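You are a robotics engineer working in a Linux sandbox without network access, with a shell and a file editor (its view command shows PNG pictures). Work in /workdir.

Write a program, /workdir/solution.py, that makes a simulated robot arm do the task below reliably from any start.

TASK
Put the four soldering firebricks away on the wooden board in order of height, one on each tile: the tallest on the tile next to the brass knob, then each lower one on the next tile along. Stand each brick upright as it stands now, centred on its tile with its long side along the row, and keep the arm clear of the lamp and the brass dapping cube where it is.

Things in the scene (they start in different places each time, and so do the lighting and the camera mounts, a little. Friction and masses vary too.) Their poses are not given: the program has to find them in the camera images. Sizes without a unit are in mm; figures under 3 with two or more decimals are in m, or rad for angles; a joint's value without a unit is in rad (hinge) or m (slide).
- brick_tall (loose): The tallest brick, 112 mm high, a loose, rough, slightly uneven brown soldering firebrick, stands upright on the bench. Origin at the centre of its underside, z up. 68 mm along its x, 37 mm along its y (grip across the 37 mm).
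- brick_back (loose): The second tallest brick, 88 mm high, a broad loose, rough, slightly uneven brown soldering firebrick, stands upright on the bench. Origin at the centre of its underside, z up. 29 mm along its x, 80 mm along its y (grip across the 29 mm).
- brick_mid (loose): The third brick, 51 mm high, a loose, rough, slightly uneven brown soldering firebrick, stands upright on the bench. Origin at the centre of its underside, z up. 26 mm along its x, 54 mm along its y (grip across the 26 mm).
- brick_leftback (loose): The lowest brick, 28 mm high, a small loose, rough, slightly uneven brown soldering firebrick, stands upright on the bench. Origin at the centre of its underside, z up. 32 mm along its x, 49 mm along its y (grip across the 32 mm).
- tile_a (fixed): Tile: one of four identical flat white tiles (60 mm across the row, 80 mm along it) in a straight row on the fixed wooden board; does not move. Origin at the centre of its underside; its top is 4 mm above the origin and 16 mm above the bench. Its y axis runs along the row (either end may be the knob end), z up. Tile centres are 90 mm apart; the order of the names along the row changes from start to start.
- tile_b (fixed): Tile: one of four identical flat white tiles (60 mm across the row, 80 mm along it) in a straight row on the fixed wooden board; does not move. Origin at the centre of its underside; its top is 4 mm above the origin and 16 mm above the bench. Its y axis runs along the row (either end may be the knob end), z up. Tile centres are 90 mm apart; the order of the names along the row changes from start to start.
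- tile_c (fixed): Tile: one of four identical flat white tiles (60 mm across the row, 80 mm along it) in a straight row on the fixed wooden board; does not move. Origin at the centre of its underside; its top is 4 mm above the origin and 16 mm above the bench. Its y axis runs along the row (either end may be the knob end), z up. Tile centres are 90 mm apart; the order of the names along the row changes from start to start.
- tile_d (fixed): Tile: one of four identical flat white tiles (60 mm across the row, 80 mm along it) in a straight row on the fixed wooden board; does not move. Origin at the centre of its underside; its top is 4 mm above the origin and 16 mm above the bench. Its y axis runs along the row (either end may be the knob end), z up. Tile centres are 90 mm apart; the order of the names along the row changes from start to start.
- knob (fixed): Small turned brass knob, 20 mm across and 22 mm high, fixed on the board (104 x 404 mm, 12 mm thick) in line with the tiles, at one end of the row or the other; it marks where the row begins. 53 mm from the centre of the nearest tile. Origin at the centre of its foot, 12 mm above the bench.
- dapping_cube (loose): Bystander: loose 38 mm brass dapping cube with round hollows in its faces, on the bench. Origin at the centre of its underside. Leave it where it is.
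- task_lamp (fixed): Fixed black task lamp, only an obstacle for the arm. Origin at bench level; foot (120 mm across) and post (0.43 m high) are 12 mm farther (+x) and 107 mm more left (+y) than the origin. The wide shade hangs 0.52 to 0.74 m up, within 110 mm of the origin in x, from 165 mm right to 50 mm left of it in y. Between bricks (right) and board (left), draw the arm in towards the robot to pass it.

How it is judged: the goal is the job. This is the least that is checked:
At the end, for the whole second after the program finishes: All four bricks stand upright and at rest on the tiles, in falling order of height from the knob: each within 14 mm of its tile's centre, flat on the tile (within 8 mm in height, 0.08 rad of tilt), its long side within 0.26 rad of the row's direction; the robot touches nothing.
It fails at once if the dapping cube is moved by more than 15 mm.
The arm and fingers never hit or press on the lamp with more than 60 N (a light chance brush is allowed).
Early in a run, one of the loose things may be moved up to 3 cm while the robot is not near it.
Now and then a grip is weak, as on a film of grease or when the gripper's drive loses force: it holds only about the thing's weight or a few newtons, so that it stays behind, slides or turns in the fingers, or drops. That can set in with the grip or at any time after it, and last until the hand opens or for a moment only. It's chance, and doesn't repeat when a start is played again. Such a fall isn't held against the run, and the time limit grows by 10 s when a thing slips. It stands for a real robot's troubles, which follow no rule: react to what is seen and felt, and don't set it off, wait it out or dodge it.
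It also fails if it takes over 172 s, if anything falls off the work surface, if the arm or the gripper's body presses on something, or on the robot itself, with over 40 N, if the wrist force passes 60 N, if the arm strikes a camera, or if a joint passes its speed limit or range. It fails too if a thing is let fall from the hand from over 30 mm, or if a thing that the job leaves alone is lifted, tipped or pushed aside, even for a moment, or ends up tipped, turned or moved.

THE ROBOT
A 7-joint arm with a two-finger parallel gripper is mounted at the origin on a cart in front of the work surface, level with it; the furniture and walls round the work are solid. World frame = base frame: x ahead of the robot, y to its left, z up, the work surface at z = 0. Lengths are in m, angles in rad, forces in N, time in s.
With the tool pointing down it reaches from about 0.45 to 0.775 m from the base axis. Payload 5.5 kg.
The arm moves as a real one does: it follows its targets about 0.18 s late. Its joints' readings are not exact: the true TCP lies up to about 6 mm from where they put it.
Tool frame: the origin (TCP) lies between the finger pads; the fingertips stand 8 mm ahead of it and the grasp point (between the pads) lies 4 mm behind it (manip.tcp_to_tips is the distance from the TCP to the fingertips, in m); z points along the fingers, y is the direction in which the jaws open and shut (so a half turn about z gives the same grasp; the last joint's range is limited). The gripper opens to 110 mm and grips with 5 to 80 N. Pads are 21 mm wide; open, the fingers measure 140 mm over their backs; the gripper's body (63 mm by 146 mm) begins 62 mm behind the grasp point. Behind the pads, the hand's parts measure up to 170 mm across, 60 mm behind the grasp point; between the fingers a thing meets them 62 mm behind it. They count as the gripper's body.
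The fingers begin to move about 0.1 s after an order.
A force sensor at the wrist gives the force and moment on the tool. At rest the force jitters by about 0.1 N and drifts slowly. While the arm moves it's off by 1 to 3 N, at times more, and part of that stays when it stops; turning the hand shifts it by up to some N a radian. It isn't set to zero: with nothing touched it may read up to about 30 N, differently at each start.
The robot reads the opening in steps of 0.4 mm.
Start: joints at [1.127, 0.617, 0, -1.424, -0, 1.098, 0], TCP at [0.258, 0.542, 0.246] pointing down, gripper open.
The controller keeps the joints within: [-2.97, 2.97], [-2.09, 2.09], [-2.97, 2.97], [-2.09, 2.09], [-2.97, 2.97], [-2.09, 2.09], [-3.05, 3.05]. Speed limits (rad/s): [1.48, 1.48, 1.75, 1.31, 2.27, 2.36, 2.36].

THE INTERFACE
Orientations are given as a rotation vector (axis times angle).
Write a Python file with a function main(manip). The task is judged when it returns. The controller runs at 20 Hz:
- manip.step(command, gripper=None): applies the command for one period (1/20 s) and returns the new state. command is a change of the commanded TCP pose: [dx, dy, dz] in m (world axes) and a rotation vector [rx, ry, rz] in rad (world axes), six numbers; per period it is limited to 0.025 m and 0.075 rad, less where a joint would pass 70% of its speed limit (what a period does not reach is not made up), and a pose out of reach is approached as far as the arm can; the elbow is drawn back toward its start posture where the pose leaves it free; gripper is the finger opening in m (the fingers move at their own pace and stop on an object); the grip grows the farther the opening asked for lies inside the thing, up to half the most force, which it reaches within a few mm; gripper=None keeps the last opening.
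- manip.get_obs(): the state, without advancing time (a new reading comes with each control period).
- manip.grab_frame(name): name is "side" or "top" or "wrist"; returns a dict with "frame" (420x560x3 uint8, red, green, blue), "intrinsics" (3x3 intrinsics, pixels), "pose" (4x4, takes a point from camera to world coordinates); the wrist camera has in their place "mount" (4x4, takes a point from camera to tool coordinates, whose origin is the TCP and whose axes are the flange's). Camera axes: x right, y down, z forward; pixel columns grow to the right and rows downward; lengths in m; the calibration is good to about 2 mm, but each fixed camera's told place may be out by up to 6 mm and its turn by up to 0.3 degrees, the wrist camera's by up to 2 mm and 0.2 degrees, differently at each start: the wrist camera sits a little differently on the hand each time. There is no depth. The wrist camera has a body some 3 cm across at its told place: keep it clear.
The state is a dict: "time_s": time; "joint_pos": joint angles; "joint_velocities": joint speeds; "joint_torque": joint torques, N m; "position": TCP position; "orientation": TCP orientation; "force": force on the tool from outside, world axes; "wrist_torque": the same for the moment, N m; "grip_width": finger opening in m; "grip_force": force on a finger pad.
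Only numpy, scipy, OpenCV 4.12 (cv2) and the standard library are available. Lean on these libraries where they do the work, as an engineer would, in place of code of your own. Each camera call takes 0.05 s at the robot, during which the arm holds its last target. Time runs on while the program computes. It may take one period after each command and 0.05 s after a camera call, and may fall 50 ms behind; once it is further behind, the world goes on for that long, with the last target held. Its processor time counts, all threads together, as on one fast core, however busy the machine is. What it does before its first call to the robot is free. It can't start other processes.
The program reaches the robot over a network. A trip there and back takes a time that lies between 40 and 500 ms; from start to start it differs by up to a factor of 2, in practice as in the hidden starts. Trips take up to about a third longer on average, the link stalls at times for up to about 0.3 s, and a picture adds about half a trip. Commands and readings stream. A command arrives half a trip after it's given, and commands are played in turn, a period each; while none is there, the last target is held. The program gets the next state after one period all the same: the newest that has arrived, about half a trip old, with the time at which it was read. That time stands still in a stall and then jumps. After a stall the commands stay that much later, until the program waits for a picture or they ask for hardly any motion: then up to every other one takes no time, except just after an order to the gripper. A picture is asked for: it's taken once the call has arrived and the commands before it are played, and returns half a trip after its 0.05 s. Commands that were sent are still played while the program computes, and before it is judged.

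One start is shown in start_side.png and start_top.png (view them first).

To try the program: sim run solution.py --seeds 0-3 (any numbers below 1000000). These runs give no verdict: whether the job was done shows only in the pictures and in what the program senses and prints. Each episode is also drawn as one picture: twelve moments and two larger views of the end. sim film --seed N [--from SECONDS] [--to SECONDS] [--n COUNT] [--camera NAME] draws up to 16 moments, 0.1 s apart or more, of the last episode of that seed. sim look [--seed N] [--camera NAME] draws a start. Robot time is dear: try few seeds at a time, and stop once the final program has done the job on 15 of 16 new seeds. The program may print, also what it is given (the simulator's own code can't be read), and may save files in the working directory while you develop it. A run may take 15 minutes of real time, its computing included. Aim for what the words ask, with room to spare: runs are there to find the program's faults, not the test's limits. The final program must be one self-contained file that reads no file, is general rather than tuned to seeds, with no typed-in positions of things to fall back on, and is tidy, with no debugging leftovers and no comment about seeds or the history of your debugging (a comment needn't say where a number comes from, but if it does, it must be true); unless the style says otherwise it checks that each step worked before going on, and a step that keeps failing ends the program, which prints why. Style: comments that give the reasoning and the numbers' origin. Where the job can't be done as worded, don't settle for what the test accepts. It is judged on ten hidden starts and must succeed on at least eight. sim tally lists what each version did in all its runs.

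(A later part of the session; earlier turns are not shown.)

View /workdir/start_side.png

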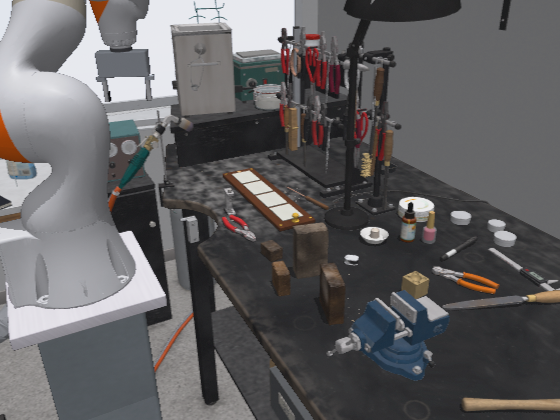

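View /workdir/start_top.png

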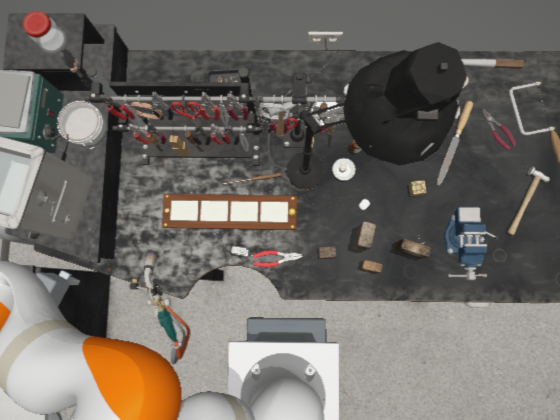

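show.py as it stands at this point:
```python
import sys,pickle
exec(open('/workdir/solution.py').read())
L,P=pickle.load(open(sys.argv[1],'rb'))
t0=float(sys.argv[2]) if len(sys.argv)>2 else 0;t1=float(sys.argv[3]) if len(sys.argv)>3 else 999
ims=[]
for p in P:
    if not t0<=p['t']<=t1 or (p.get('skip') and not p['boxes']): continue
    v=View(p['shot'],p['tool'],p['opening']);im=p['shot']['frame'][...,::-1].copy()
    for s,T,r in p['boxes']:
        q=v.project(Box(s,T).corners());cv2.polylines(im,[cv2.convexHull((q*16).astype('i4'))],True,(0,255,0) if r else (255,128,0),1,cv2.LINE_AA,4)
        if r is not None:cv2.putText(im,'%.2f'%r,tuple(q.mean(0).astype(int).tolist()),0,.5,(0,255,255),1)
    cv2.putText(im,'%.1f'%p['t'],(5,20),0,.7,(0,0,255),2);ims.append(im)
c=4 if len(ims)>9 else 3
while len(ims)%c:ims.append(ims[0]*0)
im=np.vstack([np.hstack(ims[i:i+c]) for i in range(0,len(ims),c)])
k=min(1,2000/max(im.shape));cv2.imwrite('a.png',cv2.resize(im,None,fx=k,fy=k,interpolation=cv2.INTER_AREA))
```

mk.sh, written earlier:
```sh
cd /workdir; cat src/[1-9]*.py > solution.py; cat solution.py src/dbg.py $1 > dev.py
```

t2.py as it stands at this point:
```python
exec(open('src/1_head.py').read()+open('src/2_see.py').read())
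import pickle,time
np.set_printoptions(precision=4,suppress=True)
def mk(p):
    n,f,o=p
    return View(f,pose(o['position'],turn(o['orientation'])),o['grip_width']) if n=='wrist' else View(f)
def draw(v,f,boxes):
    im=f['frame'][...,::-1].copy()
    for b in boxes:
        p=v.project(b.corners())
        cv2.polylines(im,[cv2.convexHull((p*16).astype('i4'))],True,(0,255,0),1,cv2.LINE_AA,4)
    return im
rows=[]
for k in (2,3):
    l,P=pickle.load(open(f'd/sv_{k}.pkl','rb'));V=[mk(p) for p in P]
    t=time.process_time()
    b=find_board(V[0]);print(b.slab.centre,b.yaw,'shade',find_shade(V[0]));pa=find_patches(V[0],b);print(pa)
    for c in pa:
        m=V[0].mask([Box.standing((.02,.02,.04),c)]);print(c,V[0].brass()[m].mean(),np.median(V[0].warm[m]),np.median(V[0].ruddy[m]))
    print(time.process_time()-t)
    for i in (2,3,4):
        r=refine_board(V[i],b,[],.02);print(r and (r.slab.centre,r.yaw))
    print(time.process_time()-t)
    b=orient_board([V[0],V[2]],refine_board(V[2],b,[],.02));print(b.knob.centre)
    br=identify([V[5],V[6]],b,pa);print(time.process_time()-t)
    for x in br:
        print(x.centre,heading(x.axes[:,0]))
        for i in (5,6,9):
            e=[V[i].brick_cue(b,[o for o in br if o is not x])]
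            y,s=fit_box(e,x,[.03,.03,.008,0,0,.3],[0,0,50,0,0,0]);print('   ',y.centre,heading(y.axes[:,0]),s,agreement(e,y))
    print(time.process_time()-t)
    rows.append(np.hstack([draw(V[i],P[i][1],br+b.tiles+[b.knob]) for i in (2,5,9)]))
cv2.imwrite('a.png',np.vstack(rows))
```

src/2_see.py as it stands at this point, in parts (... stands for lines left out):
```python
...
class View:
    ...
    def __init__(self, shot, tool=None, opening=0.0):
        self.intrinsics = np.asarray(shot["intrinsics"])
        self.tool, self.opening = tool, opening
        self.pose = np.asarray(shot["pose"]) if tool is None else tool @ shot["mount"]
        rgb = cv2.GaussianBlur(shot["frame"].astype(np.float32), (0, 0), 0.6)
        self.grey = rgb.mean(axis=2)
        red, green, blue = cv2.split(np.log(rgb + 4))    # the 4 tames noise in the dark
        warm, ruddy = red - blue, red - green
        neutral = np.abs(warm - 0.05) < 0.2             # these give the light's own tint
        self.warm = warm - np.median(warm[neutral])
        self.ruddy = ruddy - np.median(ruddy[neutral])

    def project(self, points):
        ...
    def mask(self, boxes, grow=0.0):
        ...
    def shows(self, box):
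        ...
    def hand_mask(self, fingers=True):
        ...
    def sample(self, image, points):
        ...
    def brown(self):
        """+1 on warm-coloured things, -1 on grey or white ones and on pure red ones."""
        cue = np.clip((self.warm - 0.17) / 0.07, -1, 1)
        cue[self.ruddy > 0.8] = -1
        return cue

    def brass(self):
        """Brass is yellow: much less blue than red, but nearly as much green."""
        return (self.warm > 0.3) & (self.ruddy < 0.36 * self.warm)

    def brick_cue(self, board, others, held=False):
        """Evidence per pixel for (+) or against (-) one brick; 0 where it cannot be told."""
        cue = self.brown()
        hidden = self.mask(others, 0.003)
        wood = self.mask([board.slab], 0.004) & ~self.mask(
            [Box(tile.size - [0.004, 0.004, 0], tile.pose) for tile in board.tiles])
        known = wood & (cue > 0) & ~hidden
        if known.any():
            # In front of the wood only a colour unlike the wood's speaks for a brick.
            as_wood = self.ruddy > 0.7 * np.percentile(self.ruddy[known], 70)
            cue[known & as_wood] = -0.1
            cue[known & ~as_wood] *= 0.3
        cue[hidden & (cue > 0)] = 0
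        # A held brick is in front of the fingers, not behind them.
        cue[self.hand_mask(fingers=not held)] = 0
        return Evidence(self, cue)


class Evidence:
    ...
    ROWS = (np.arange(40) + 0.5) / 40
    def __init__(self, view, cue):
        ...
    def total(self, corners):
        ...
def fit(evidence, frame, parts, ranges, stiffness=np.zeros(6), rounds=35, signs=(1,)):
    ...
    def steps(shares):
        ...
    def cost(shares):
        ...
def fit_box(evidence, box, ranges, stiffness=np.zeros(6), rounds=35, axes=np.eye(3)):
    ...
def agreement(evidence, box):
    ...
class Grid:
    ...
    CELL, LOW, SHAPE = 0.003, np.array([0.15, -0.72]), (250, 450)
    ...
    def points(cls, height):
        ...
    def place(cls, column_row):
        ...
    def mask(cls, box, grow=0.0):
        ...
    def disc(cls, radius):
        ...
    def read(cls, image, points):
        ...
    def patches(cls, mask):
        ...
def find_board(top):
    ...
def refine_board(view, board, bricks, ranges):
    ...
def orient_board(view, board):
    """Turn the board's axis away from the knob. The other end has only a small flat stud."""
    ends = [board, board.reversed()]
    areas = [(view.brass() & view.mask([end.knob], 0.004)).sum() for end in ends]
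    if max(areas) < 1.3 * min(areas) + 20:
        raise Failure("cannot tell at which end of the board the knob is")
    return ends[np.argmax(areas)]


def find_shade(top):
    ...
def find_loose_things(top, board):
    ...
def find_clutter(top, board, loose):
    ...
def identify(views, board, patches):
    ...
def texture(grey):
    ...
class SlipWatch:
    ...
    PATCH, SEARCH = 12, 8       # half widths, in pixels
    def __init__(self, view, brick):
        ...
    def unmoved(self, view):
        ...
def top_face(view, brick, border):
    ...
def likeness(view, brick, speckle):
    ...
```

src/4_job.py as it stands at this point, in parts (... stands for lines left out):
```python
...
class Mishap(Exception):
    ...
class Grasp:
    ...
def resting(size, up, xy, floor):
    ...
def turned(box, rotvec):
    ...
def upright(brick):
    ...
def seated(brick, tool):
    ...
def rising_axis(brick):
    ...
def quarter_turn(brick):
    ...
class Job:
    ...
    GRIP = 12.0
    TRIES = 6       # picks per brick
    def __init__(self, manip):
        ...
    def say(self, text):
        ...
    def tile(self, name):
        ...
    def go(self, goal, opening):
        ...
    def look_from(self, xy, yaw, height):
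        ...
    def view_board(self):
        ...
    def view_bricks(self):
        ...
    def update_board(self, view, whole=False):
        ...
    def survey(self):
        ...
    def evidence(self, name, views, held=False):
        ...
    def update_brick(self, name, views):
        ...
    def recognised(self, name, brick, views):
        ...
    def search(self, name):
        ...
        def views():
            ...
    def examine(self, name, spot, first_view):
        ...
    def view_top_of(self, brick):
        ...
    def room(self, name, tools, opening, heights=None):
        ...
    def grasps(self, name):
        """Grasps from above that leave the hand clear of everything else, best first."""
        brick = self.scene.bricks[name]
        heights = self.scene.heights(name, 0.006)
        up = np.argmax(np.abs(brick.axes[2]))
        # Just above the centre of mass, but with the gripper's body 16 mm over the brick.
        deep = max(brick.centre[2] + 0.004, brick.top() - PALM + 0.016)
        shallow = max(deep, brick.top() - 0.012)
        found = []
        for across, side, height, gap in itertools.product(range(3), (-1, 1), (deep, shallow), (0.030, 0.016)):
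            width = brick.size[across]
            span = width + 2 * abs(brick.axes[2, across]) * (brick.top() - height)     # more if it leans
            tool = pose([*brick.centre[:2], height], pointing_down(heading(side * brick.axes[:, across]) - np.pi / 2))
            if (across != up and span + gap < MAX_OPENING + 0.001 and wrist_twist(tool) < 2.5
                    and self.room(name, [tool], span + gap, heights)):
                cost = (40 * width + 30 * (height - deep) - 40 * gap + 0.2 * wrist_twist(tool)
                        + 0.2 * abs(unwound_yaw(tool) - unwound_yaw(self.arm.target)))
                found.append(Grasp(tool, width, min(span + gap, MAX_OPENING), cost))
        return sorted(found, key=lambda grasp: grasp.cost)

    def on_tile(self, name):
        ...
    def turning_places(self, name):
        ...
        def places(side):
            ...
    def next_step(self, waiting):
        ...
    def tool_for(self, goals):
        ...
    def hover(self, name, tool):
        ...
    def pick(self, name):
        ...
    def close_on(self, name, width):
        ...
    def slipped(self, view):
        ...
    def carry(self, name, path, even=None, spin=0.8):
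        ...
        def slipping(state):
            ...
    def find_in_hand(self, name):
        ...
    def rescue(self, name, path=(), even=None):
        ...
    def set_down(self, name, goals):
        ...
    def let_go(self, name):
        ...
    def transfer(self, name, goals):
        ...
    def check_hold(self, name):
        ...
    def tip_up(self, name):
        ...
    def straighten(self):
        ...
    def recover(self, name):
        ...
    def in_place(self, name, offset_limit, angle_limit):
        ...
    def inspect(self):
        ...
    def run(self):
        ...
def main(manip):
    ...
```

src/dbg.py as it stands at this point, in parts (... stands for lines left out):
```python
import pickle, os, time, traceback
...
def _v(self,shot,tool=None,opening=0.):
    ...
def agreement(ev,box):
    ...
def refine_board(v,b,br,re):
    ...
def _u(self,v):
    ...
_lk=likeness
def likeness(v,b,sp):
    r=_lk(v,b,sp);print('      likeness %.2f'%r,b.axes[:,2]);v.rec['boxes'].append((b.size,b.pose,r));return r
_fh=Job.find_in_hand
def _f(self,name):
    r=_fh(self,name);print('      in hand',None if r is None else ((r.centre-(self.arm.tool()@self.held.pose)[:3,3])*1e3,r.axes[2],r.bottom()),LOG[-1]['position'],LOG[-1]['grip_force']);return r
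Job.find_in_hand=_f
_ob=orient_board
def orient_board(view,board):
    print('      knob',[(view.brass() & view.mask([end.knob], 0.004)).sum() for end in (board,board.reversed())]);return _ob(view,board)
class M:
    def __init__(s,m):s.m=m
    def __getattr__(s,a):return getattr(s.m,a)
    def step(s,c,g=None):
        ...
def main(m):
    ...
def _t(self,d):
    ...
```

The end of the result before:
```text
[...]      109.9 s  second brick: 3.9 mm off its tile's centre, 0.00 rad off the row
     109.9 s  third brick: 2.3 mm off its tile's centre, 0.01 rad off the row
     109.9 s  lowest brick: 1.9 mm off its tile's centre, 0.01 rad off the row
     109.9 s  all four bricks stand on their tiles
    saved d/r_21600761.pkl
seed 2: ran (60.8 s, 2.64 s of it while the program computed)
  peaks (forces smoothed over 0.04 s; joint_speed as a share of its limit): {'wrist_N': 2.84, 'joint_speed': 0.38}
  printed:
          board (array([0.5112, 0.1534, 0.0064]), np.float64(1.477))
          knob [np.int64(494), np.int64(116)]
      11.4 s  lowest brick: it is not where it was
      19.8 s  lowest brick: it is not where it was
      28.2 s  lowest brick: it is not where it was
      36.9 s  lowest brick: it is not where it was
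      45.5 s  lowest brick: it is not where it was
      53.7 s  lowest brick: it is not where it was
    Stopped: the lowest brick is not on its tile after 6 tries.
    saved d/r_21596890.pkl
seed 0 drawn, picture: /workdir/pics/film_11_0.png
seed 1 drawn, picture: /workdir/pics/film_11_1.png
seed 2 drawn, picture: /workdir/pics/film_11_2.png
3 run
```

```bash
cd /workdir; python3 show.py d/r_21596890.pkl 0 29; cp a.png b.png; python3 show.py d/r_21600761.pkl 25 112;  python3 -c "
import pickle,numpy as np
np.set_printoptions(precision=4,suppress=True)
L,P=pickle.load(open('d/r_21600761.pkl','rb'))
for o in L[::2]:
  if 64<o['time_s']<69.3 or 73<o['time_s']<78: print('%.2f'%o['time_s'],o['position'],o['force'].round(1),round(o['grip_force'],1),o['grip_width'],round(o['g'],5))
"
```

View /workdir/b.png

View /workdir/a.png

View /workdir/pics/film_11_0.png

```text
64.03 [ 0.3603 -0.2638  0.0706] [ 1.1 -4.  -2. ] 0.0 0.056092 0.056
64.12 [ 0.3603 -0.2638  0.0626] [ 0.  -3.8 -1.2] 0.0 0.056092 0.056
64.22 [ 0.3603 -0.2638  0.0547] [-0.  -5.1 -1.9] 0.0 0.056092 0.056
64.30 [ 0.3603 -0.2638  0.0487] [ 0.6 -5.2 -2. ] 0.0 0.056092 0.056
64.42 [ 0.3602 -0.2638  0.0399] [-0.4 -4.7 -1.9] 0.0 0.056092 0.056
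64.53 [ 0.3602 -0.2637  0.0347] [ 0.7 -4.9 -2.8] 0.0 0.056092 0.056
64.62 [ 0.3602 -0.2637  0.0316] [ 0.6 -4.7 -2.4] 0.0 0.056092 0.056
64.72 [ 0.3602 -0.2637  0.0302] [ 0.6 -4.6 -2.1] 0.0 0.056092 0.056
64.83 [ 0.3603 -0.2637  0.0298] [ 0.4 -4.5 -1.8] 0.0 0.056092 0.018
64.92 [ 0.3603 -0.2637  0.0296] [ 0.4 -4.8 -1.9] 0.0 0.056092 0.018
65.01 [ 0.3603 -0.2637  0.0295] [ 0.4 -4.6 -2. ] 0.0 0.056092 0.018
65.12 [ 0.3603 -0.2637  0.0295] [ 0.1 -4.7 -2. ] 0.1 0.026909 0.018
65.22 [ 0.3603 -0.2637  0.0295] [ 0.4 -4.5 -1.3] 39.9 0.025393 0.018
65.32 [ 0.3603 -0.2637  0.0295] [ 0.4 -4.6 -1.3] 39.9 0.025393 0.018
65.42 [ 0.3603 -0.2637  0.0295] [ 0.3 -4.6 -1.4] 39.9 0.025393 0.02469
65.53 [ 0.3603 -0.2637  0.0295] [ 0.3 -4.6 -1.3] 39.9 0.025393 0.02483
65.61 [ 0.3603 -0.2637  0.0295] [ 0.3 -4.5 -1.2] 39.9 0.025393 0.02496
65.73 [ 0.3603 -0.2637  0.0295] [ 0.2 -4.5 -1.1] 29.6 0.025393 0.02508
65.83 [ 0.3603 -0.2637  0.0295] [ 0.4 -4.6 -1.5] 23.8 0.025393 0.02515
65.90 [ 0.3603 -0.2637  0.0295] [ 0.3 -4.7 -1.6] 5.5 0.025772 0.02519
66.03 [ 0.3603 -0.2637  0.0295] [ 0.3 -4.7 -1.6] 4.1 0.025772 0.02516
66.12 [ 0.3603 -0.2637  0.0295] [ 0.2 -4.8 -1.6] 4.1 0.025772 0.02512
66.22 [ 0.3603 -0.2637  0.0295] [ 0.4 -4.7 -1.6] 4.1 0.025772 0.02508
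66.31 [ 0.3603 -0.2637  0.0295] [ 0.3 -4.7 -1.7] 4.1 0.025772 0.02505
66.42 [ 0.3603 -0.2637  0.0295] [ 0.3 -4.7 -1.6] 4.1 0.025772 0.02501
66.50 [ 0.3603 -0.2637  0.0295] [ 0.2 -4.7 -1.6] 4.1 0.025772 0.02497
66.62 [ 0.3603 -0.2637  0.0295] [ 0.3 -4.6 -1.6] 4.1 0.025772 0.02493
66.73 [ 0.3603 -0.2637  0.0295] [ 0.2 -4.6 -1.7] 4.1 0.025772 0.0249
66.83 [ 0.3603 -0.2637  0.0295] [ 0.3 -4.7 -1.6] 4.1 0.025772 0.02486
66.92 [ 0.3603 -0.2637  0.0295] [ 0.3 -4.7 -1.7] 4.1 0.025772 0.02482
67.03 [ 0.3603 -0.2637  0.0295] [ 0.2 -4.6 -1.6] 4.1 0.025772 0.02478
67.13 [ 0.3603 -0.2637  0.0295] [ 0.2 -4.7 -1.6] 4.1 0.025772 0.02475
67.22 [ 0.3603 -0.2637  0.0295] [ 0.3 -4.7 -1.7] 4.1 0.025772 0.02471
67.31 [ 0.3603 -0.2637  0.0295] [ 0.1 -4.7 -1.7] 4.1 0.025772 0.02467
67.42 [ 0.3603 -0.2637  0.0295] [ 0.2 -4.7 -1.7] 4.1 0.025772 0.02463
67.53 [ 0.3603 -0.2637  0.0295] [ 0.3 -4.6 -1.7] 4.1 0.025772 0.0246
67.63 [ 0.3603 -0.2637  0.0295] [ 0.2 -4.6 -1.7] 4.1 0.025772 0.02456
67.72 [ 0.3603 -0.2637  0.0295] [ 0.2 -4.6 -1.6] 4.1 0.025772 0.02452
67.80 [ 0.3603 -0.2637  0.0295] [ 0.3 -4.7 -1.7] 4.1 0.025772 0.02448
67.92 [ 0.3603 -0.2637  0.0295] [ 0.3 -4.6 -1.6] 4.1 0.025772 0.02444
68.03 [ 0.3603 -0.2637  0.0295] [ 0.2 -4.7 -1.7] 4.1 0.025772 0.02441
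68.12 [ 0.3603 -0.2637  0.0295] [ 0.3 -4.6 -1.7] 4.1 0.025772 0.02437
68.22 [ 0.3603 -0.2637  0.0295] [ 0.3 -4.7 -1.7] 4.1 0.025772 0.02433
68.33 [ 0.3603 -0.2637  0.0295] [ 0.3 -4.6 -1.7] 4.1 0.025772 0.02429
68.43 [ 0.3603 -0.2637  0.0295] [ 0.2 -4.6 -1.6] 4.1 0.025772 0.02426
68.53 [ 0.3603 -0.2637  0.0295] [ 0.2 -4.6 -1.7] 4.1 0.025772 0.02422
68.62 [ 0.3603 -0.2637  0.0295] [ 0.3 -4.7 -1.7] 4.1 0.025772 0.02418
68.71 [ 0.3603 -0.2637  0.0295] [ 0.2 -4.7 -1.6] 4.1 0.025772 0.02414
68.83 [ 0.3603 -0.2637  0.0295] [ 0.2 -4.7 -1.7] 4.1 0.025772 0.02411
68.91 [ 0.3603 -0.2637  0.0295] [ 0.2 -4.7 -1.7] 4.1 0.025772 0.04777
69.03 [ 0.3603 -0.2637  0.0295] [ 0.2 -4.6 -1.6] 4.1 0.025772 0.04777
69.12 [ 0.3603 -0.2637  0.0295] [ 0.4 -4.7 -2.1] 0.0 0.027288 0.04777
69.22 [ 0.3603 -0.2637  0.0295] [ 0.4 -4.7 -2. ] 0.0 0.043964 0.04777
73.04 [ 0.3619 -0.2632  0.0915] [ 0.8 -4.6 -2.1] 0.0 0.056092 0.056
73.16 [ 0.3619 -0.2632  0.0826] [-1.  -4.7 -3.1] 0.0 0.056092 0.056
73.26 [ 0.3619 -0.2632  0.0747] [ 1.5 -4.8 -3.4] 0.0 0.056092 0.056
73.36 [ 0.3619 -0.2632  0.0667] [ 1.  -4.7 -2.6] 0.0 0.056092 0.056
73.45 [ 0.3619 -0.2632  0.0594] [ 0.7 -4.2 -1.7] 0.0 0.056092 0.056
73.56 [ 0.3619 -0.2632  0.0507] [-0.5 -4.8 -2.3] 0.0 0.056092 0.056
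73.65 [ 0.3619 -0.2632  0.0438] [ 0.1 -4.6 -2.1] 0.0 0.056092 0.056
73.69 [ 0.3619 -0.2632  0.041 ] [ 0.8 -5.3 -2.9] 0.0 0.056092 0.056
73.85 [ 0.3618 -0.2632  0.0332] [ 0.7 -4.7 -2.8] 0.0 0.056092 0.056
73.95 [ 0.3618 -0.2631  0.0309] [-0.1 -4.9 -2.6] 0.0 0.056092 0.056
74.03 [ 0.3618 -0.2631  0.0301] [ 0.4 -4.7 -2.1] 0.0 0.056092 0.056
74.15 [ 0.3618 -0.2632  0.0297] [ 0.4 -4.5 -1.9] 0.0 0.056092 0.018
74.24 [ 0.3619 -0.2632  0.0296] [ 0.3 -4.7 -2. ] 0.0 0.056092 0.018
74.36 [ 0.3618 -0.2632  0.0295] [ 0.3 -4.7 -2.1] 0.0 0.051165 0.018
74.45 [ 0.3618 -0.2632  0.0295] [ 0.4 -4.7 -2. ] 3.5 0.025393 0.018
74.55 [ 0.3619 -0.2632  0.0295] [ 0.2 -4.8 -2.3] 40.0 0.025393 0.018
74.66 [ 0.3618 -0.2632  0.0295] [ 0.3 -4.8 -2.3] 40.0 0.025393 0.018
74.75 [ 0.3619 -0.2632  0.0295] [ 0.2 -4.6 -2.3] 40.0 0.025393 0.02469
74.84 [ 0.3618 -0.2632  0.0295] [ 0.3 -4.7 -2.2] 40.0 0.025393 0.02483
74.96 [ 0.3618 -0.2632  0.0295] [ 0.1 -4.7 -2.1] 34.7 0.025393 0.02496
75.05 [ 0.3618 -0.2632  0.0295] [ 0.1 -4.8 -2.1] 29.5 0.025393 0.02506
75.15 [ 0.3618 -0.2632  0.0295] [ 0.1 -4.7 -2.2] 24.6 0.025393 0.02514
75.23 [ 0.3618 -0.2632  0.0295] [ 0.1 -4.7 -2.1] 21.4 0.025393 0.02519
75.35 [ 0.3618 -0.2632  0.0295] [ 0.1 -4.8 -2.2] 17.9 0.025393 0.02523
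75.45 [ 0.3618 -0.2632  0.0295] [ 0.1 -4.7 -2.1] 15.8 0.025393 0.02526
75.54 [ 0.3618 -0.2632  0.0295] [ 0.2 -4.7 -2. ] 14.4 0.025393 0.02527
75.62 [ 0.3618 -0.2632  0.0295] [ 0.1 -4.7 -2.1] 13.8 0.025393 0.02527
75.75 [ 0.3618 -0.2632  0.0295] [ 0.2 -4.7 -2.1] 12.8 0.025393 0.02527
76.80 [ 0.3618 -0.2631  0.0295] [ 0.2 -4.7 -2. ] 12.8 0.025393 0.02527
77.11 [ 0.3618 -0.2631  0.0295] [ 0.1 -4.6 -2. ] 12.8 0.025393 0.02527
77.22 [ 0.3618 -0.2631  0.0295] [ 0.2 -4.7 -2.5] 12.8 0.025393 0.02527
77.31 [ 0.3618 -0.2631  0.03  ] [ 0.3 -4.8 -3.4] 12.8 0.025393 0.02527
77.40 [ 0.3618 -0.2631  0.0319] [-0.1 -4.4 -2.9] 12.8 0.025393 0.02527
77.49 [ 0.3618 -0.2631  0.0346] [-0.1 -4.6 -2.8] 12.8 0.025393 0.02527
77.59 [ 0.3619 -0.2631  0.038 ] [-0.4 -5.1 -3. ] 12.8 0.025393 0.02527
77.72 [ 0.3619 -0.2632  0.0416] [-0.3 -5.1 -2.8] 12.8 0.025393 0.02527
```

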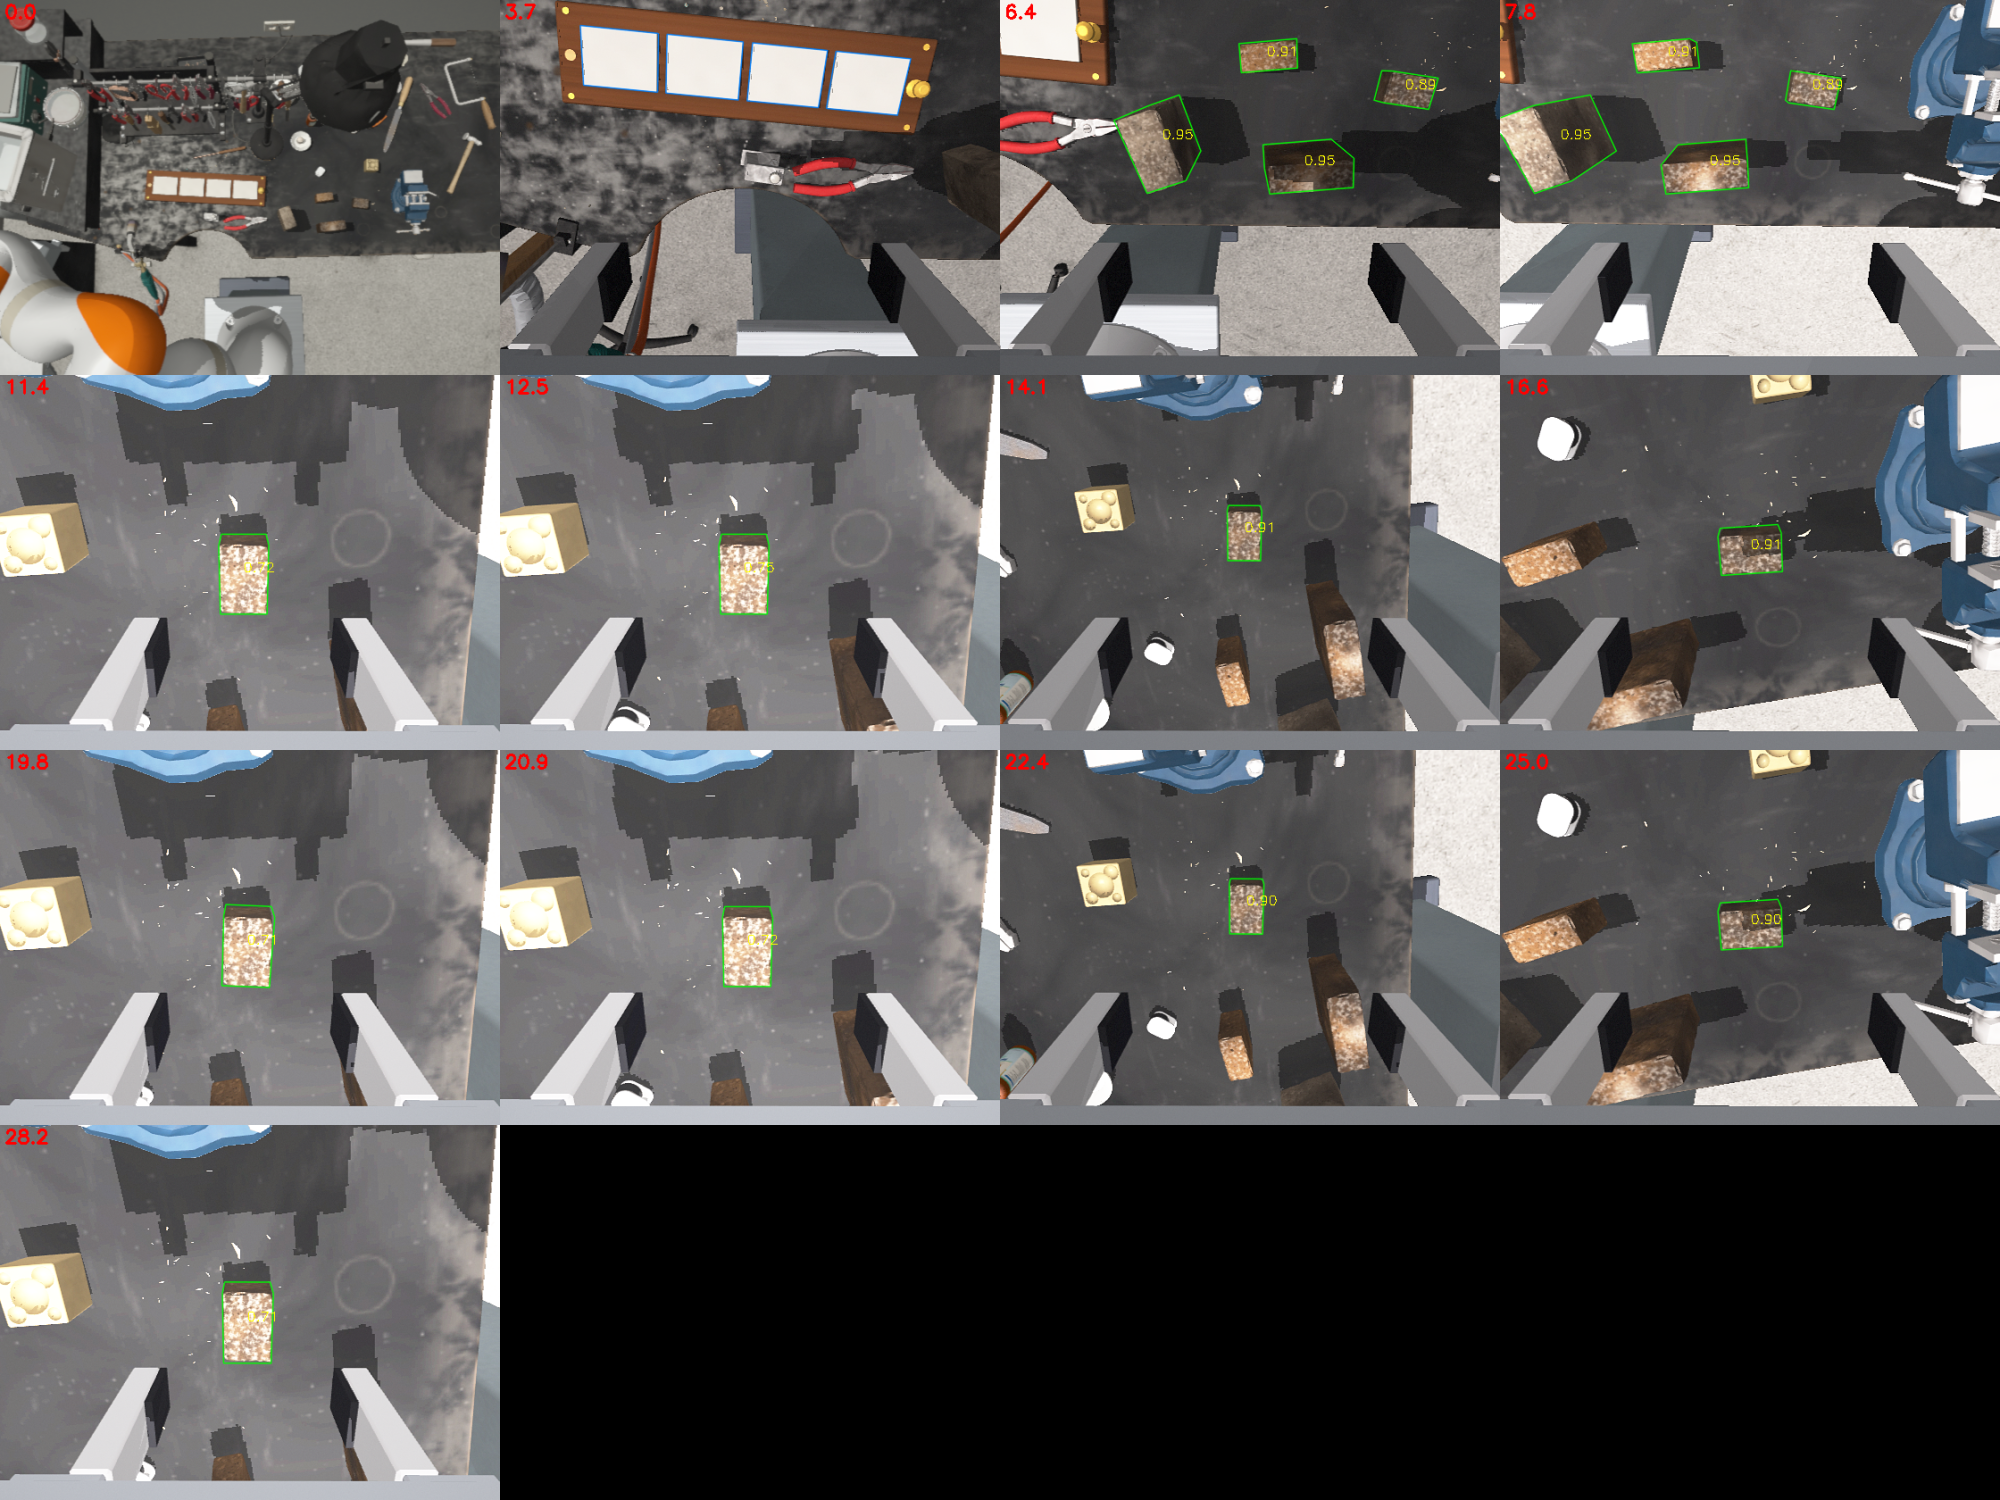

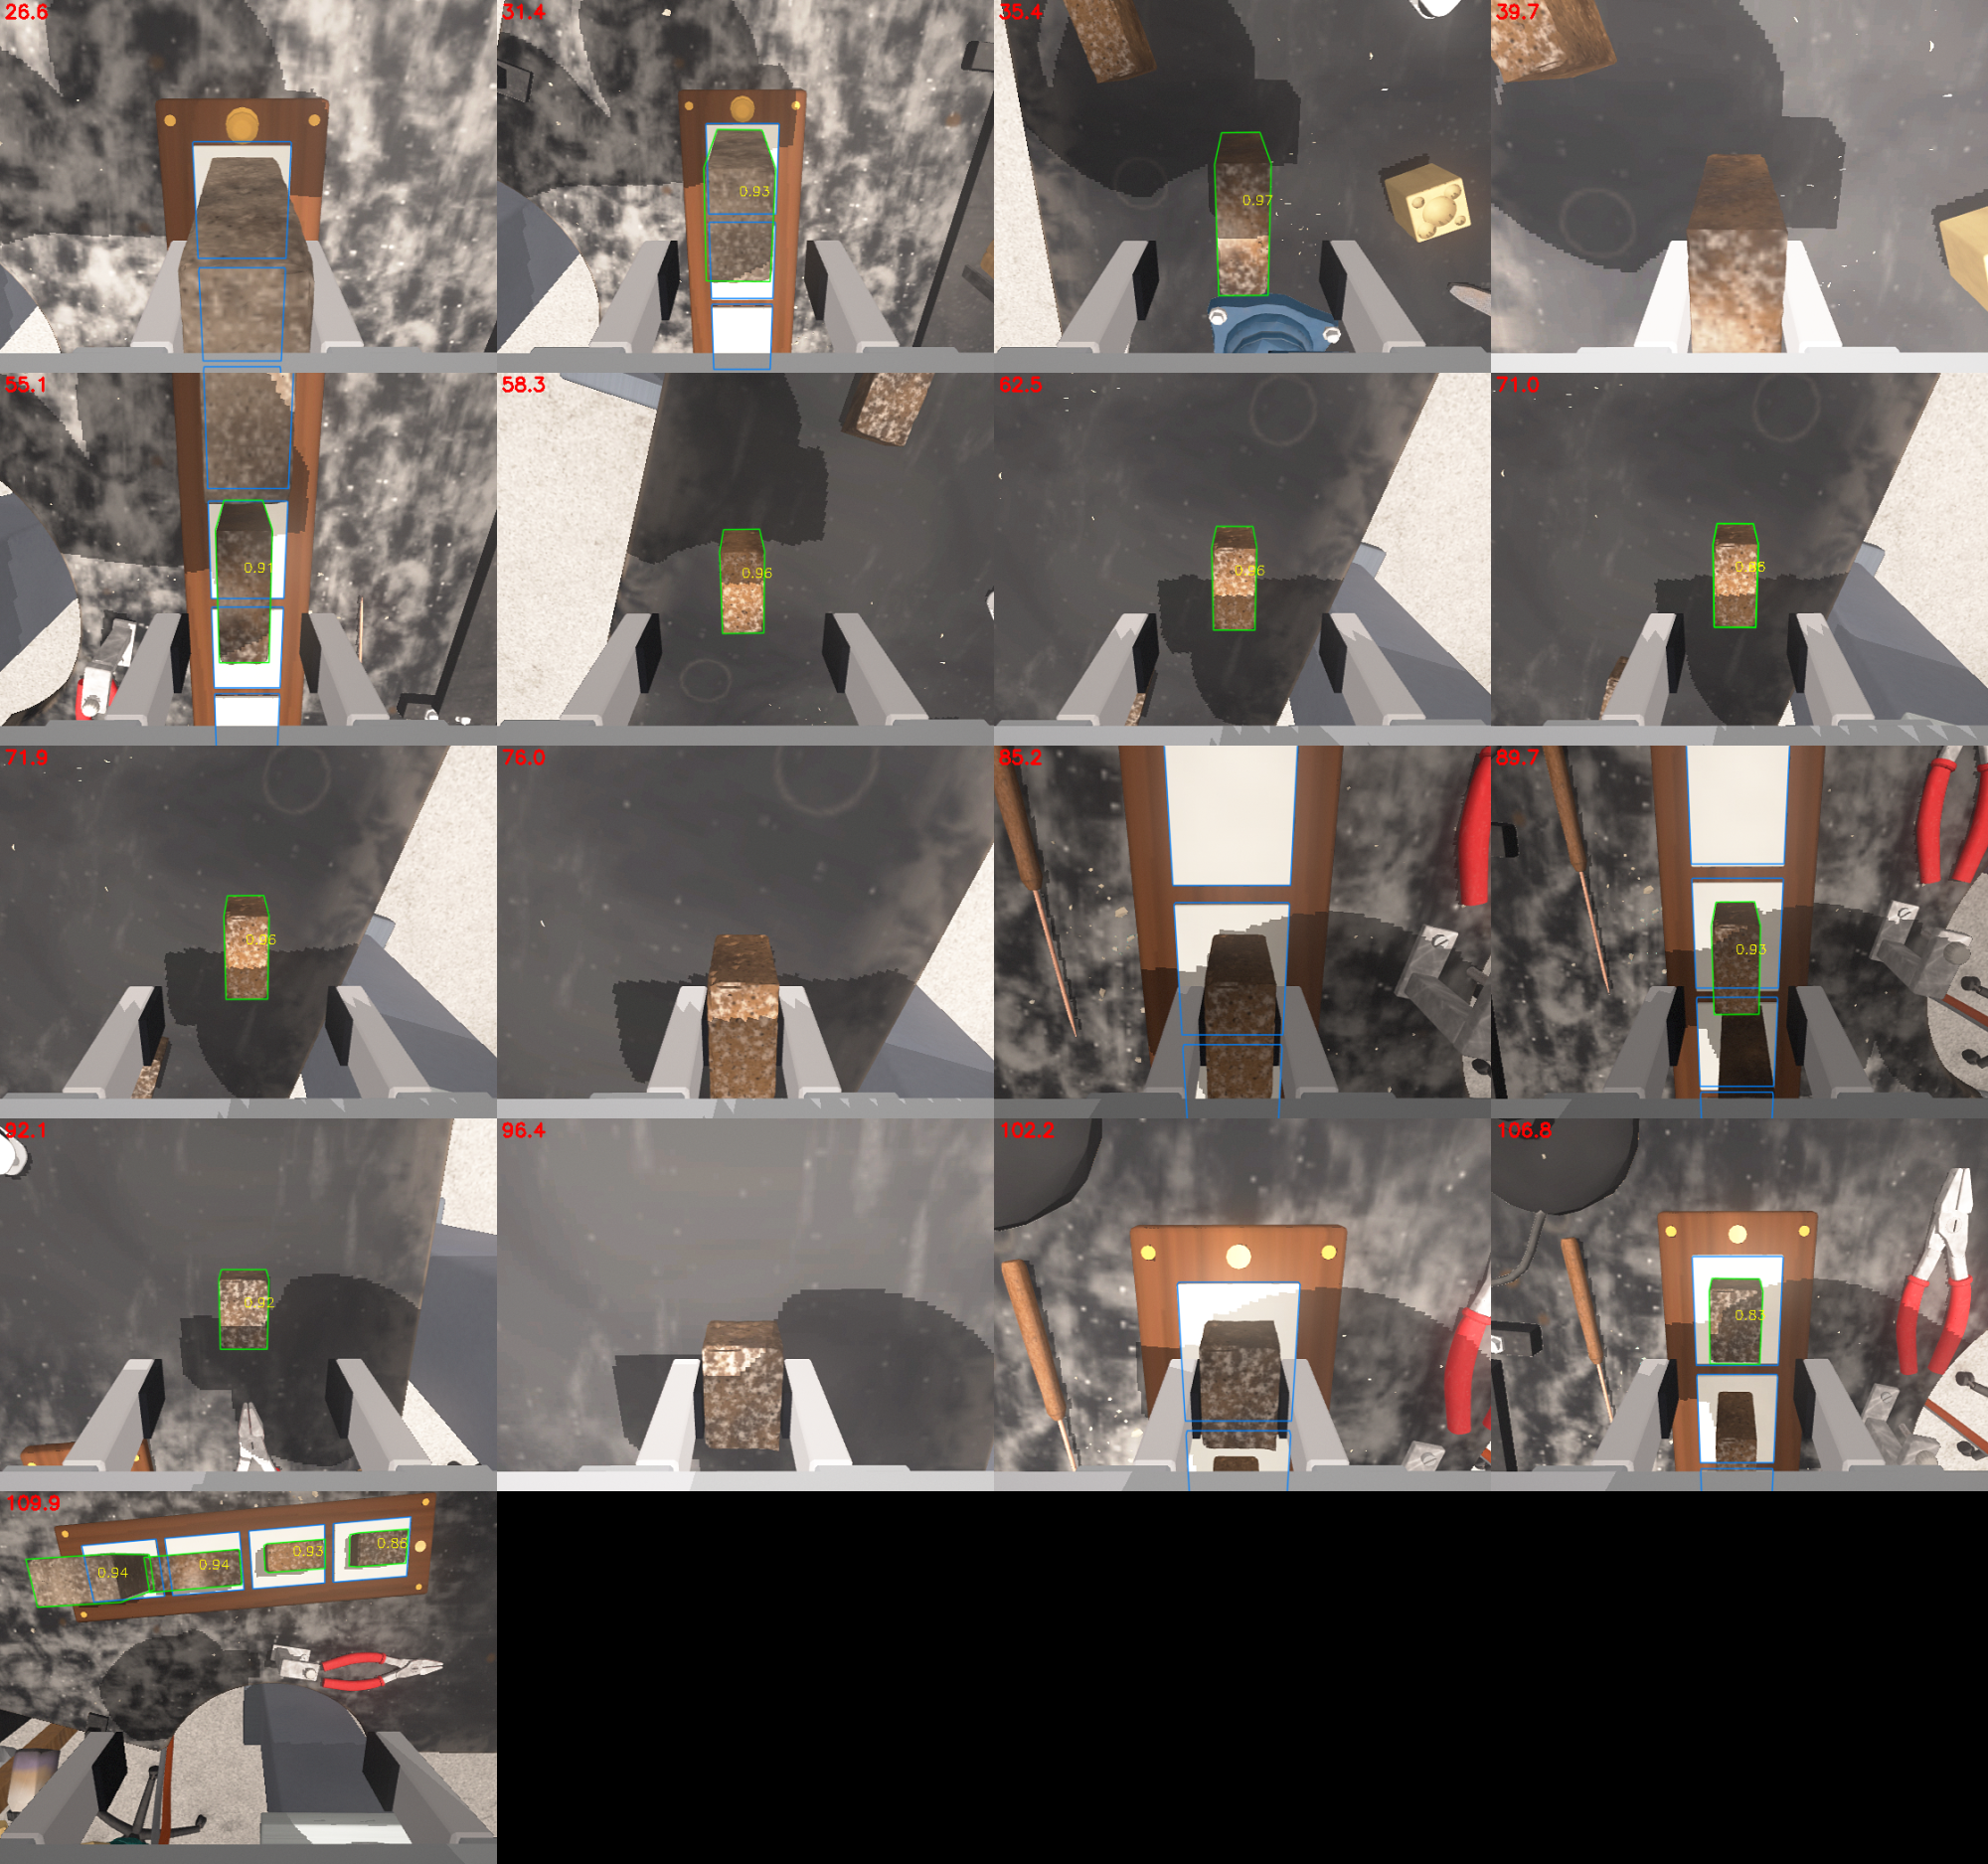

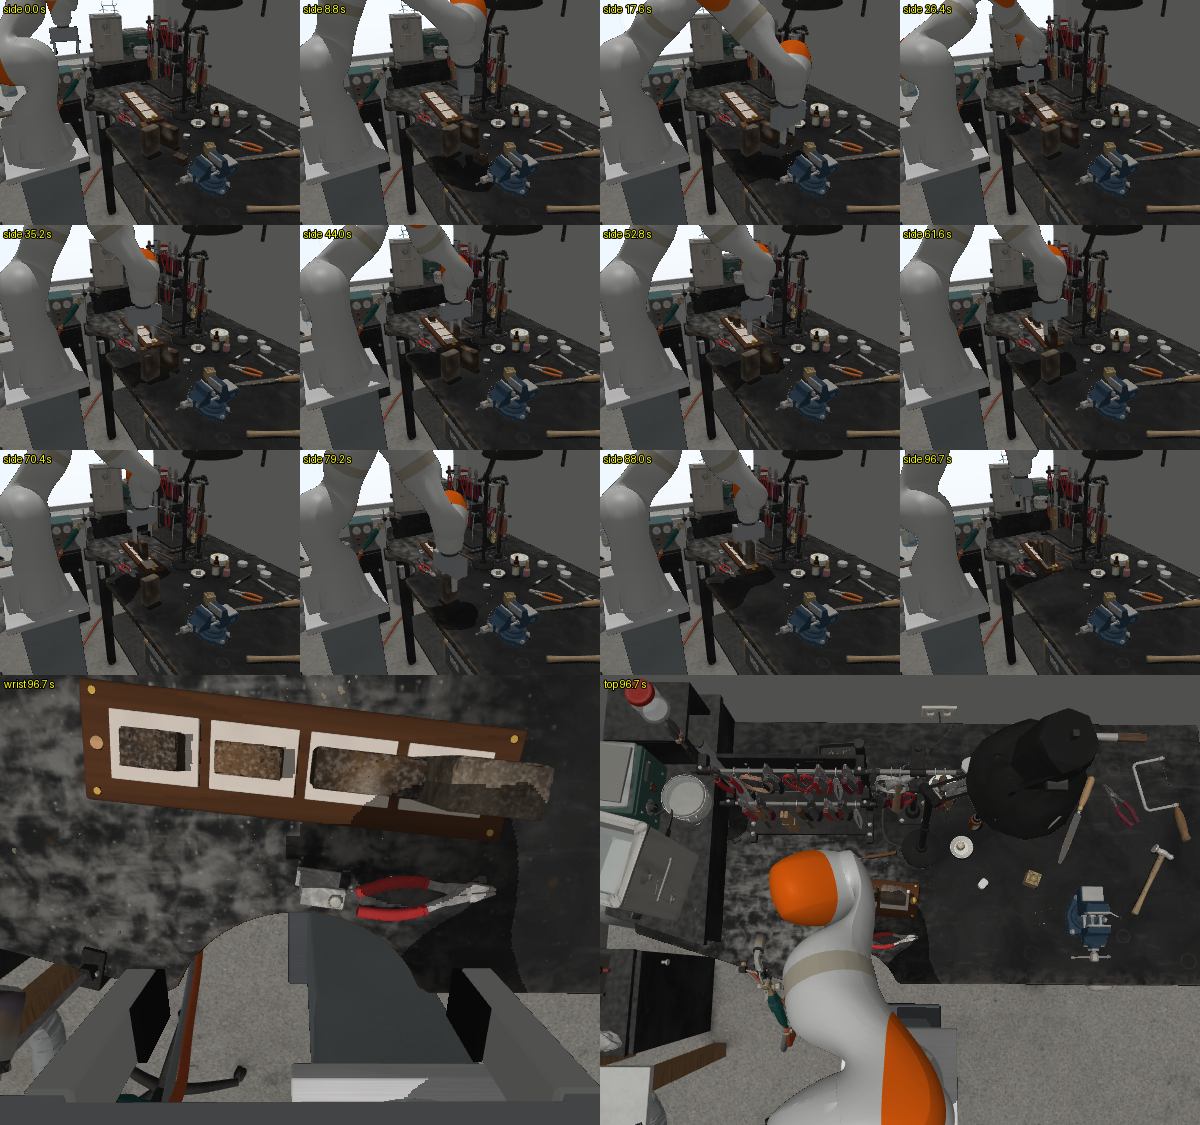

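```bash
cd /workdir; python3 - <<'E'
s=open('src/2_see.py').read()
s=s.replace('''        self.grey = rgb.mean(axis=2)
''','''        self.grey = rgb.mean(axis=2)
        self.glare = rgb[..., 0] > 240      # overexposed, so its colour is lost
''')
s=s.replace('''        cue = self.brown()
        hidden''','''        cue = np.clip((self.warm - 0.17) / 0.07, -1, 1)
        cue[self.ruddy > 0.8] = -1      # the pliers' red handles
        # The bricks' pale speckles can be washed out; fill such small gaps.
        cue = cv2.morphologyEx(cue, cv2.MORPH_CLOSE, np.ones((3, 3)))
        cue[self.glare & (cue < 0) & ~self.mask([board.slab])] = 0
        hidden''')
a=s.index('    def brown');b=s.index('    def brick_cue')
s=s[:a]+s[b:]
s=s.replace('''    areas = [(view.brass() & view.mask([end.knob], 0.004)).sum() for end in ends]''','''    # Brass is yellow, with much less blue than red but nearly as much green, unless it glints.
    brass = (view.warm > 0.3) & (view.ruddy < 0.36 * view.warm) | view.glare & ~view.mask(board.tiles, 0.002)
    areas = [(brass & view.mask([end.knob], 0.004)).sum() for end in ends]''')
open('src/2_see.py','w').write(s)
s=open('src/4_job.py').read()
s=s.replace("and wrist_twist(tool) < 2.5\n","and wrist_twist(tool) < 2.7\n")
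s=s.replace("- 40 * gap + 0.2 * wrist_twist(tool)\n","- 40 * gap + 0.04 * wrist_twist(tool) ** 3\n")
open('src/4_job.py','w').write(s)
s=open('src/dbg.py').read()
s=s[:s.index('_ob=orient')]+s[s.index('class M'):]
open('src/dbg.py','w').write(s)
E
cat > src/weak.py <<'E'
# harness: slacken the grip part-way through each brick's first carry
_rng=np.random.default_rng(int(time.time()*1000)%100000)
WEAK=dict(at=None,g=None,done=set())
_ca=Job.carry
def _c2(self,name,path,even=None,spin=.8):
    if even is not None and name not in WEAK['done'] and len(WEAK['done'])<3:
        WEAK['done'].add(name);L=np.linalg.norm(path[0][:2,3]-path[-1][:2,3])
        WEAK['at']=self.arm.state['time_s']+_rng.uniform(.3,1)*L/.1;WEAK['g']=self.arm.opening;WEAK['off']=(self.arm.state['grip_force']+_rng.uniform(-.5,2))/35e3
        print('   >> weak at %.1f'%WEAK['at'])
    return _ca(self,name,path,even,spin)
Job.carry=_c2
_st=M.step
def _s2(s,c,g=None):
    if WEAK['at'] and LOG[-1]['time_s']>WEAK['at']:
        if g>WEAK['g']+.005:WEAK['at']=None
        else:g=WEAK['g']+WEAK['off']
    return _st(s,c,g)
M.step=_s2
E
cat > src/topple.py <<'E'
# harness: knock one brick over during its first carry
DONE=[];_ca=Job.carry
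def _c2(self,name,path,even=None,spin=.8):
    if even is not None and not DONE and name==WHO[int(abs(self.scene.board.yaw)*1e4)%len(WHO)]:
        DONE.append(1);a=self.arm
        k=next(i for i,p in enumerate(path) if p[1,3]>WHERE)
        a.follow(path[:max(k,2)],.12);t=a.target.copy()
        a.follow([raised(t,.012)],.1);t=a.target.copy()
        ax=t[:3,0]*np.sign(t[1,0])*SIGN
        a.follow([pose(t[:3,3],turn(ax*.62)@t[:3,:3])],spin=.5);print('   >> topple',name,a.state['time_s'],t[:3,3])
        a.grip(.11);a.follow([raised(a.target,.09),raised(t,.09)],spin=.5)
        self.scene.bricks[name]=self.held.at(t@self.held.pose)
        raise Mishap('toppled by harness')
    return _ca(self,name,path,even,spin)
Job.carry=_c2
E
sh mk.sh src/weak.py; sim run dev.py --seeds 2-3;  sh mk.sh src/topple.py; echo "WHO=['tall'];WHERE=-.17;SIGN=-1" >> dev.py;  sim run dev.py --seeds 1
```

```text
seed 2: ran (150.27 s, 4.64 s of it while the program computed)
  peaks (forces smoothed over 0.04 s; joint_speed as a share of its limit): {'wrist_N': 24.16, 'joint_speed': 0.49}
  printed:
          board (array([0.5112, 0.1534, 0.0064]), np.float64(1.477))
       >> weak at 21.5
          in hand (array([-0.2882,  0.968 , -2.0326]), array([-0.0516, -0.0001,  0.9987]), np.float64(0.026389529662251623)) [ 0.524  -0.1308  0.0477] 2.9503776133060455
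          touch False after 7.0 mm
      26.8 s  lowest brick: it slipped or met something
          likeness 0.95 [0. 0. 1.]
          touch True after 3.7 mm
      46.9 s  lowest brick: 2.8 mm off its tile's centre, 0.00 rad off the row
       >> weak at 58.9
          in hand (array([ 0.0153,  1.8626, -0.7799]), array([ 0.0645, -0.0001,  0.9979]), np.float64(0.02648768434291206)) [ 0.5295 -0.0632  0.0585] 1.576158944517374
          touch False after 7.0 mm
      63.6 s  third brick: it slipped or met something
          likeness 0.19 [0. 0. 1.]
          likeness 0.89 [-0.0069 -0.2471  0.969 ]
          likeness 0.69 [-0.0069 -0.2471  0.969 ]
          touch True after 1.8 mm
      88.2 s  third brick: 3.5 mm off its tile's centre, 0.02 rad off the row
       >> weak at 100.2
          in hand (array([ -0.6769,  -5.843 , -41.5767]), array([ 0.1308, -0.0003,  0.9914]), np.float64(0.0015412852533157467)) [ 0.5168 -0.0802  0.096 ] 0.3537812875583768
     101.6 s  second brick: it slipped or met something
          likeness 0.29 [0. 0. 1.]
          likeness 0.88 [-0.008  -0.1643  0.9864]
          likeness 0.85 [-0.008  -0.1643  0.9864]
          touch True after 2.6 mm
     124.0 s  second brick: 2.8 mm off its tile's centre, 0.00 rad off the row
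          touch True after 3.4 mm
     145.9 s  tall brick: 1.0 mm off its tile's centre, 0.01 rad off the row
          board (array([0.5111, 0.1536, 0.0057]), np.float64(1.477))
     148.8 s  tall brick: 4.0 mm off its tile's centre, 0.00 rad off the row
     148.8 s  second brick: 3.4 mm off its tile's centre, 0.00 rad off the row
     148.8 s  third brick: 3.2 mm off its tile's centre, 0.00 rad off the row
     148.8 s  lowest brick: 3.8 mm off its tile's centre, 0.00 rad off the row
     148.8 s  all four bricks stand on their tiles
    saved d/r_21621344.pkl
seed 3: ran (158.4 s, 4.49 s of it while the program computed)
  peaks (forces smoothed over 0.04 s; joint_speed as a share of its limit): {'wrist_N': 25.71, 'joint_speed': 0.4}
  printed:
          board (array([0.5073, 0.1513, 0.0068]), np.float64(1.576))
       >> weak at 19.5
          in hand (array([  0.1242,  -3.31  , -39.0469]), array([0.0295, 0.    , 0.9996]), np.float64(-0.001174692860441251)) [ 0.5116 -0.3068  0.1009] 0.7575058378279209
      21.1 s  tall brick: it slipped or met something
          likeness 0.95 [0. 0. 1.]
      30.3 s  tall brick: the grip does not come to its force
          likeness 0.94 [0. 0. 1.]
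          touch True after 4.1 mm
      54.0 s  tall brick: 2.5 mm off its tile's centre, 0.01 rad off the row
          in hand (array([-0.2774, -1.4651,  0.7356]), array([ 0.0238, -0.0234,  0.9994]), np.float64(0.003885697366522757)) [ 0.3943 -0.1177  0.0525] 13.452950567007065
      63.4 s  second brick: it slipped or met something
          likeness 0.97 [0. 0. 1.]
       >> weak at 76.0
          in hand (array([ 0.3172,  0.1806, -8.303 ]), array([-0.0365, -0.0034,  0.9993]), np.float64(0.0212370919425785)) [0.4967 0.0615 0.0791] 4.059509709477425
          touch False after 6.4 mm
      80.0 s  second brick: it slipped or met something
          likeness 0.90 [0. 0. 1.]
          touch True after 3.8 mm
      97.4 s  second brick: 0.5 mm off its tile's centre, 0.00 rad off the row
       >> weak at 107.7
          in hand (array([-0.0112,  0.707 ,  0.9287]), array([-0.0543, -0.    ,  0.9985]), np.float64(0.023220030462685056)) [ 0.4343 -0.1608  0.0532] 1.4705605432391167
          touch False after 7.0 mm
     113.2 s  third brick: it slipped or met something
          likeness 0.95 [0. 0. 1.]
          touch True after 3.8 mm
     132.7 s  third brick: 1.0 mm off its tile's centre, 0.00 rad off the row
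          touch True after 4.1 mm
     153.6 s  lowest brick: 2.1 mm off its tile's centre, 0.02 rad off the row
          board (array([0.5073, 0.1503, 0.0062]), np.float64(-1.565))
     156.7 s  tall brick: 2.6 mm off its tile's centre, 0.01 rad off the row
     156.7 s  second brick: 0.8 mm off its tile's centre, 0.00 rad off the row
     156.7 s  third brick: 2.3 mm off its tile's centre, 0.01 rad off the row
     156.7 s  lowest brick: 1.0 mm off its tile's centre, 0.01 rad off the row
     156.7 s  all four bricks stand on their tiles
    saved d/r_21620991.pkl
seed 2 drawn, picture: /workdir/pics/film_13_2.png
seed 3 drawn, picture: /workdir/pics/film_13_3.png
2 run
seed 1: ran (111.71 s, 2.49 s of it while the program computed)
  peaks (forces smoothed over 0.04 s; joint_speed as a share of its limit): {'wrist_N': 25.91, 'joint_speed': 0.47}
  printed:
          board (array([0.5187, 0.1918, 0.0061]), np.float64(1.649))
       >> topple tall 20.525 [ 0.5098 -0.1737  0.0928]
      23.2 s  tall brick: toppled by harness
          likeness 0.65 [0. 0. 1.]
          touch True after 3.7 mm
      44.6 s  tall brick: 2.0 mm off its tile's centre, 0.04 rad off the row
          board None
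          touch True after 4.0 mm
      67.4 s  second brick: 3.5 mm off its tile's centre, 0.01 rad off the row
          touch True after 3.4 mm
      90.0 s  third brick: 2.8 mm off its tile's centre, 0.01 rad off the row
          touch True after 3.5 mm
     107.1 s  lowest brick: 1.4 mm off its tile's centre, 0.02 rad off the row
          board (array([0.5189, 0.1911, 0.0059]), np.float64(-1.491))
     110.2 s  tall brick: 3.7 mm off its tile's centre, 0.02 rad off the row
     110.2 s  second brick: 3.5 mm off its tile's centre, 0.00 rad off the row
     110.2 s  third brick: 2.7 mm off its tile's centre, 0.01 rad off the row
     110.2 s  lowest brick: 1.4 mm off its tile's centre, 0.01 rad off the row
     110.2 s  all four bricks stand on their tiles
    saved d/r_21630946.pkl
seed 1 drawn, picture: /workdir/pics/film_14_1.png
1 run
```

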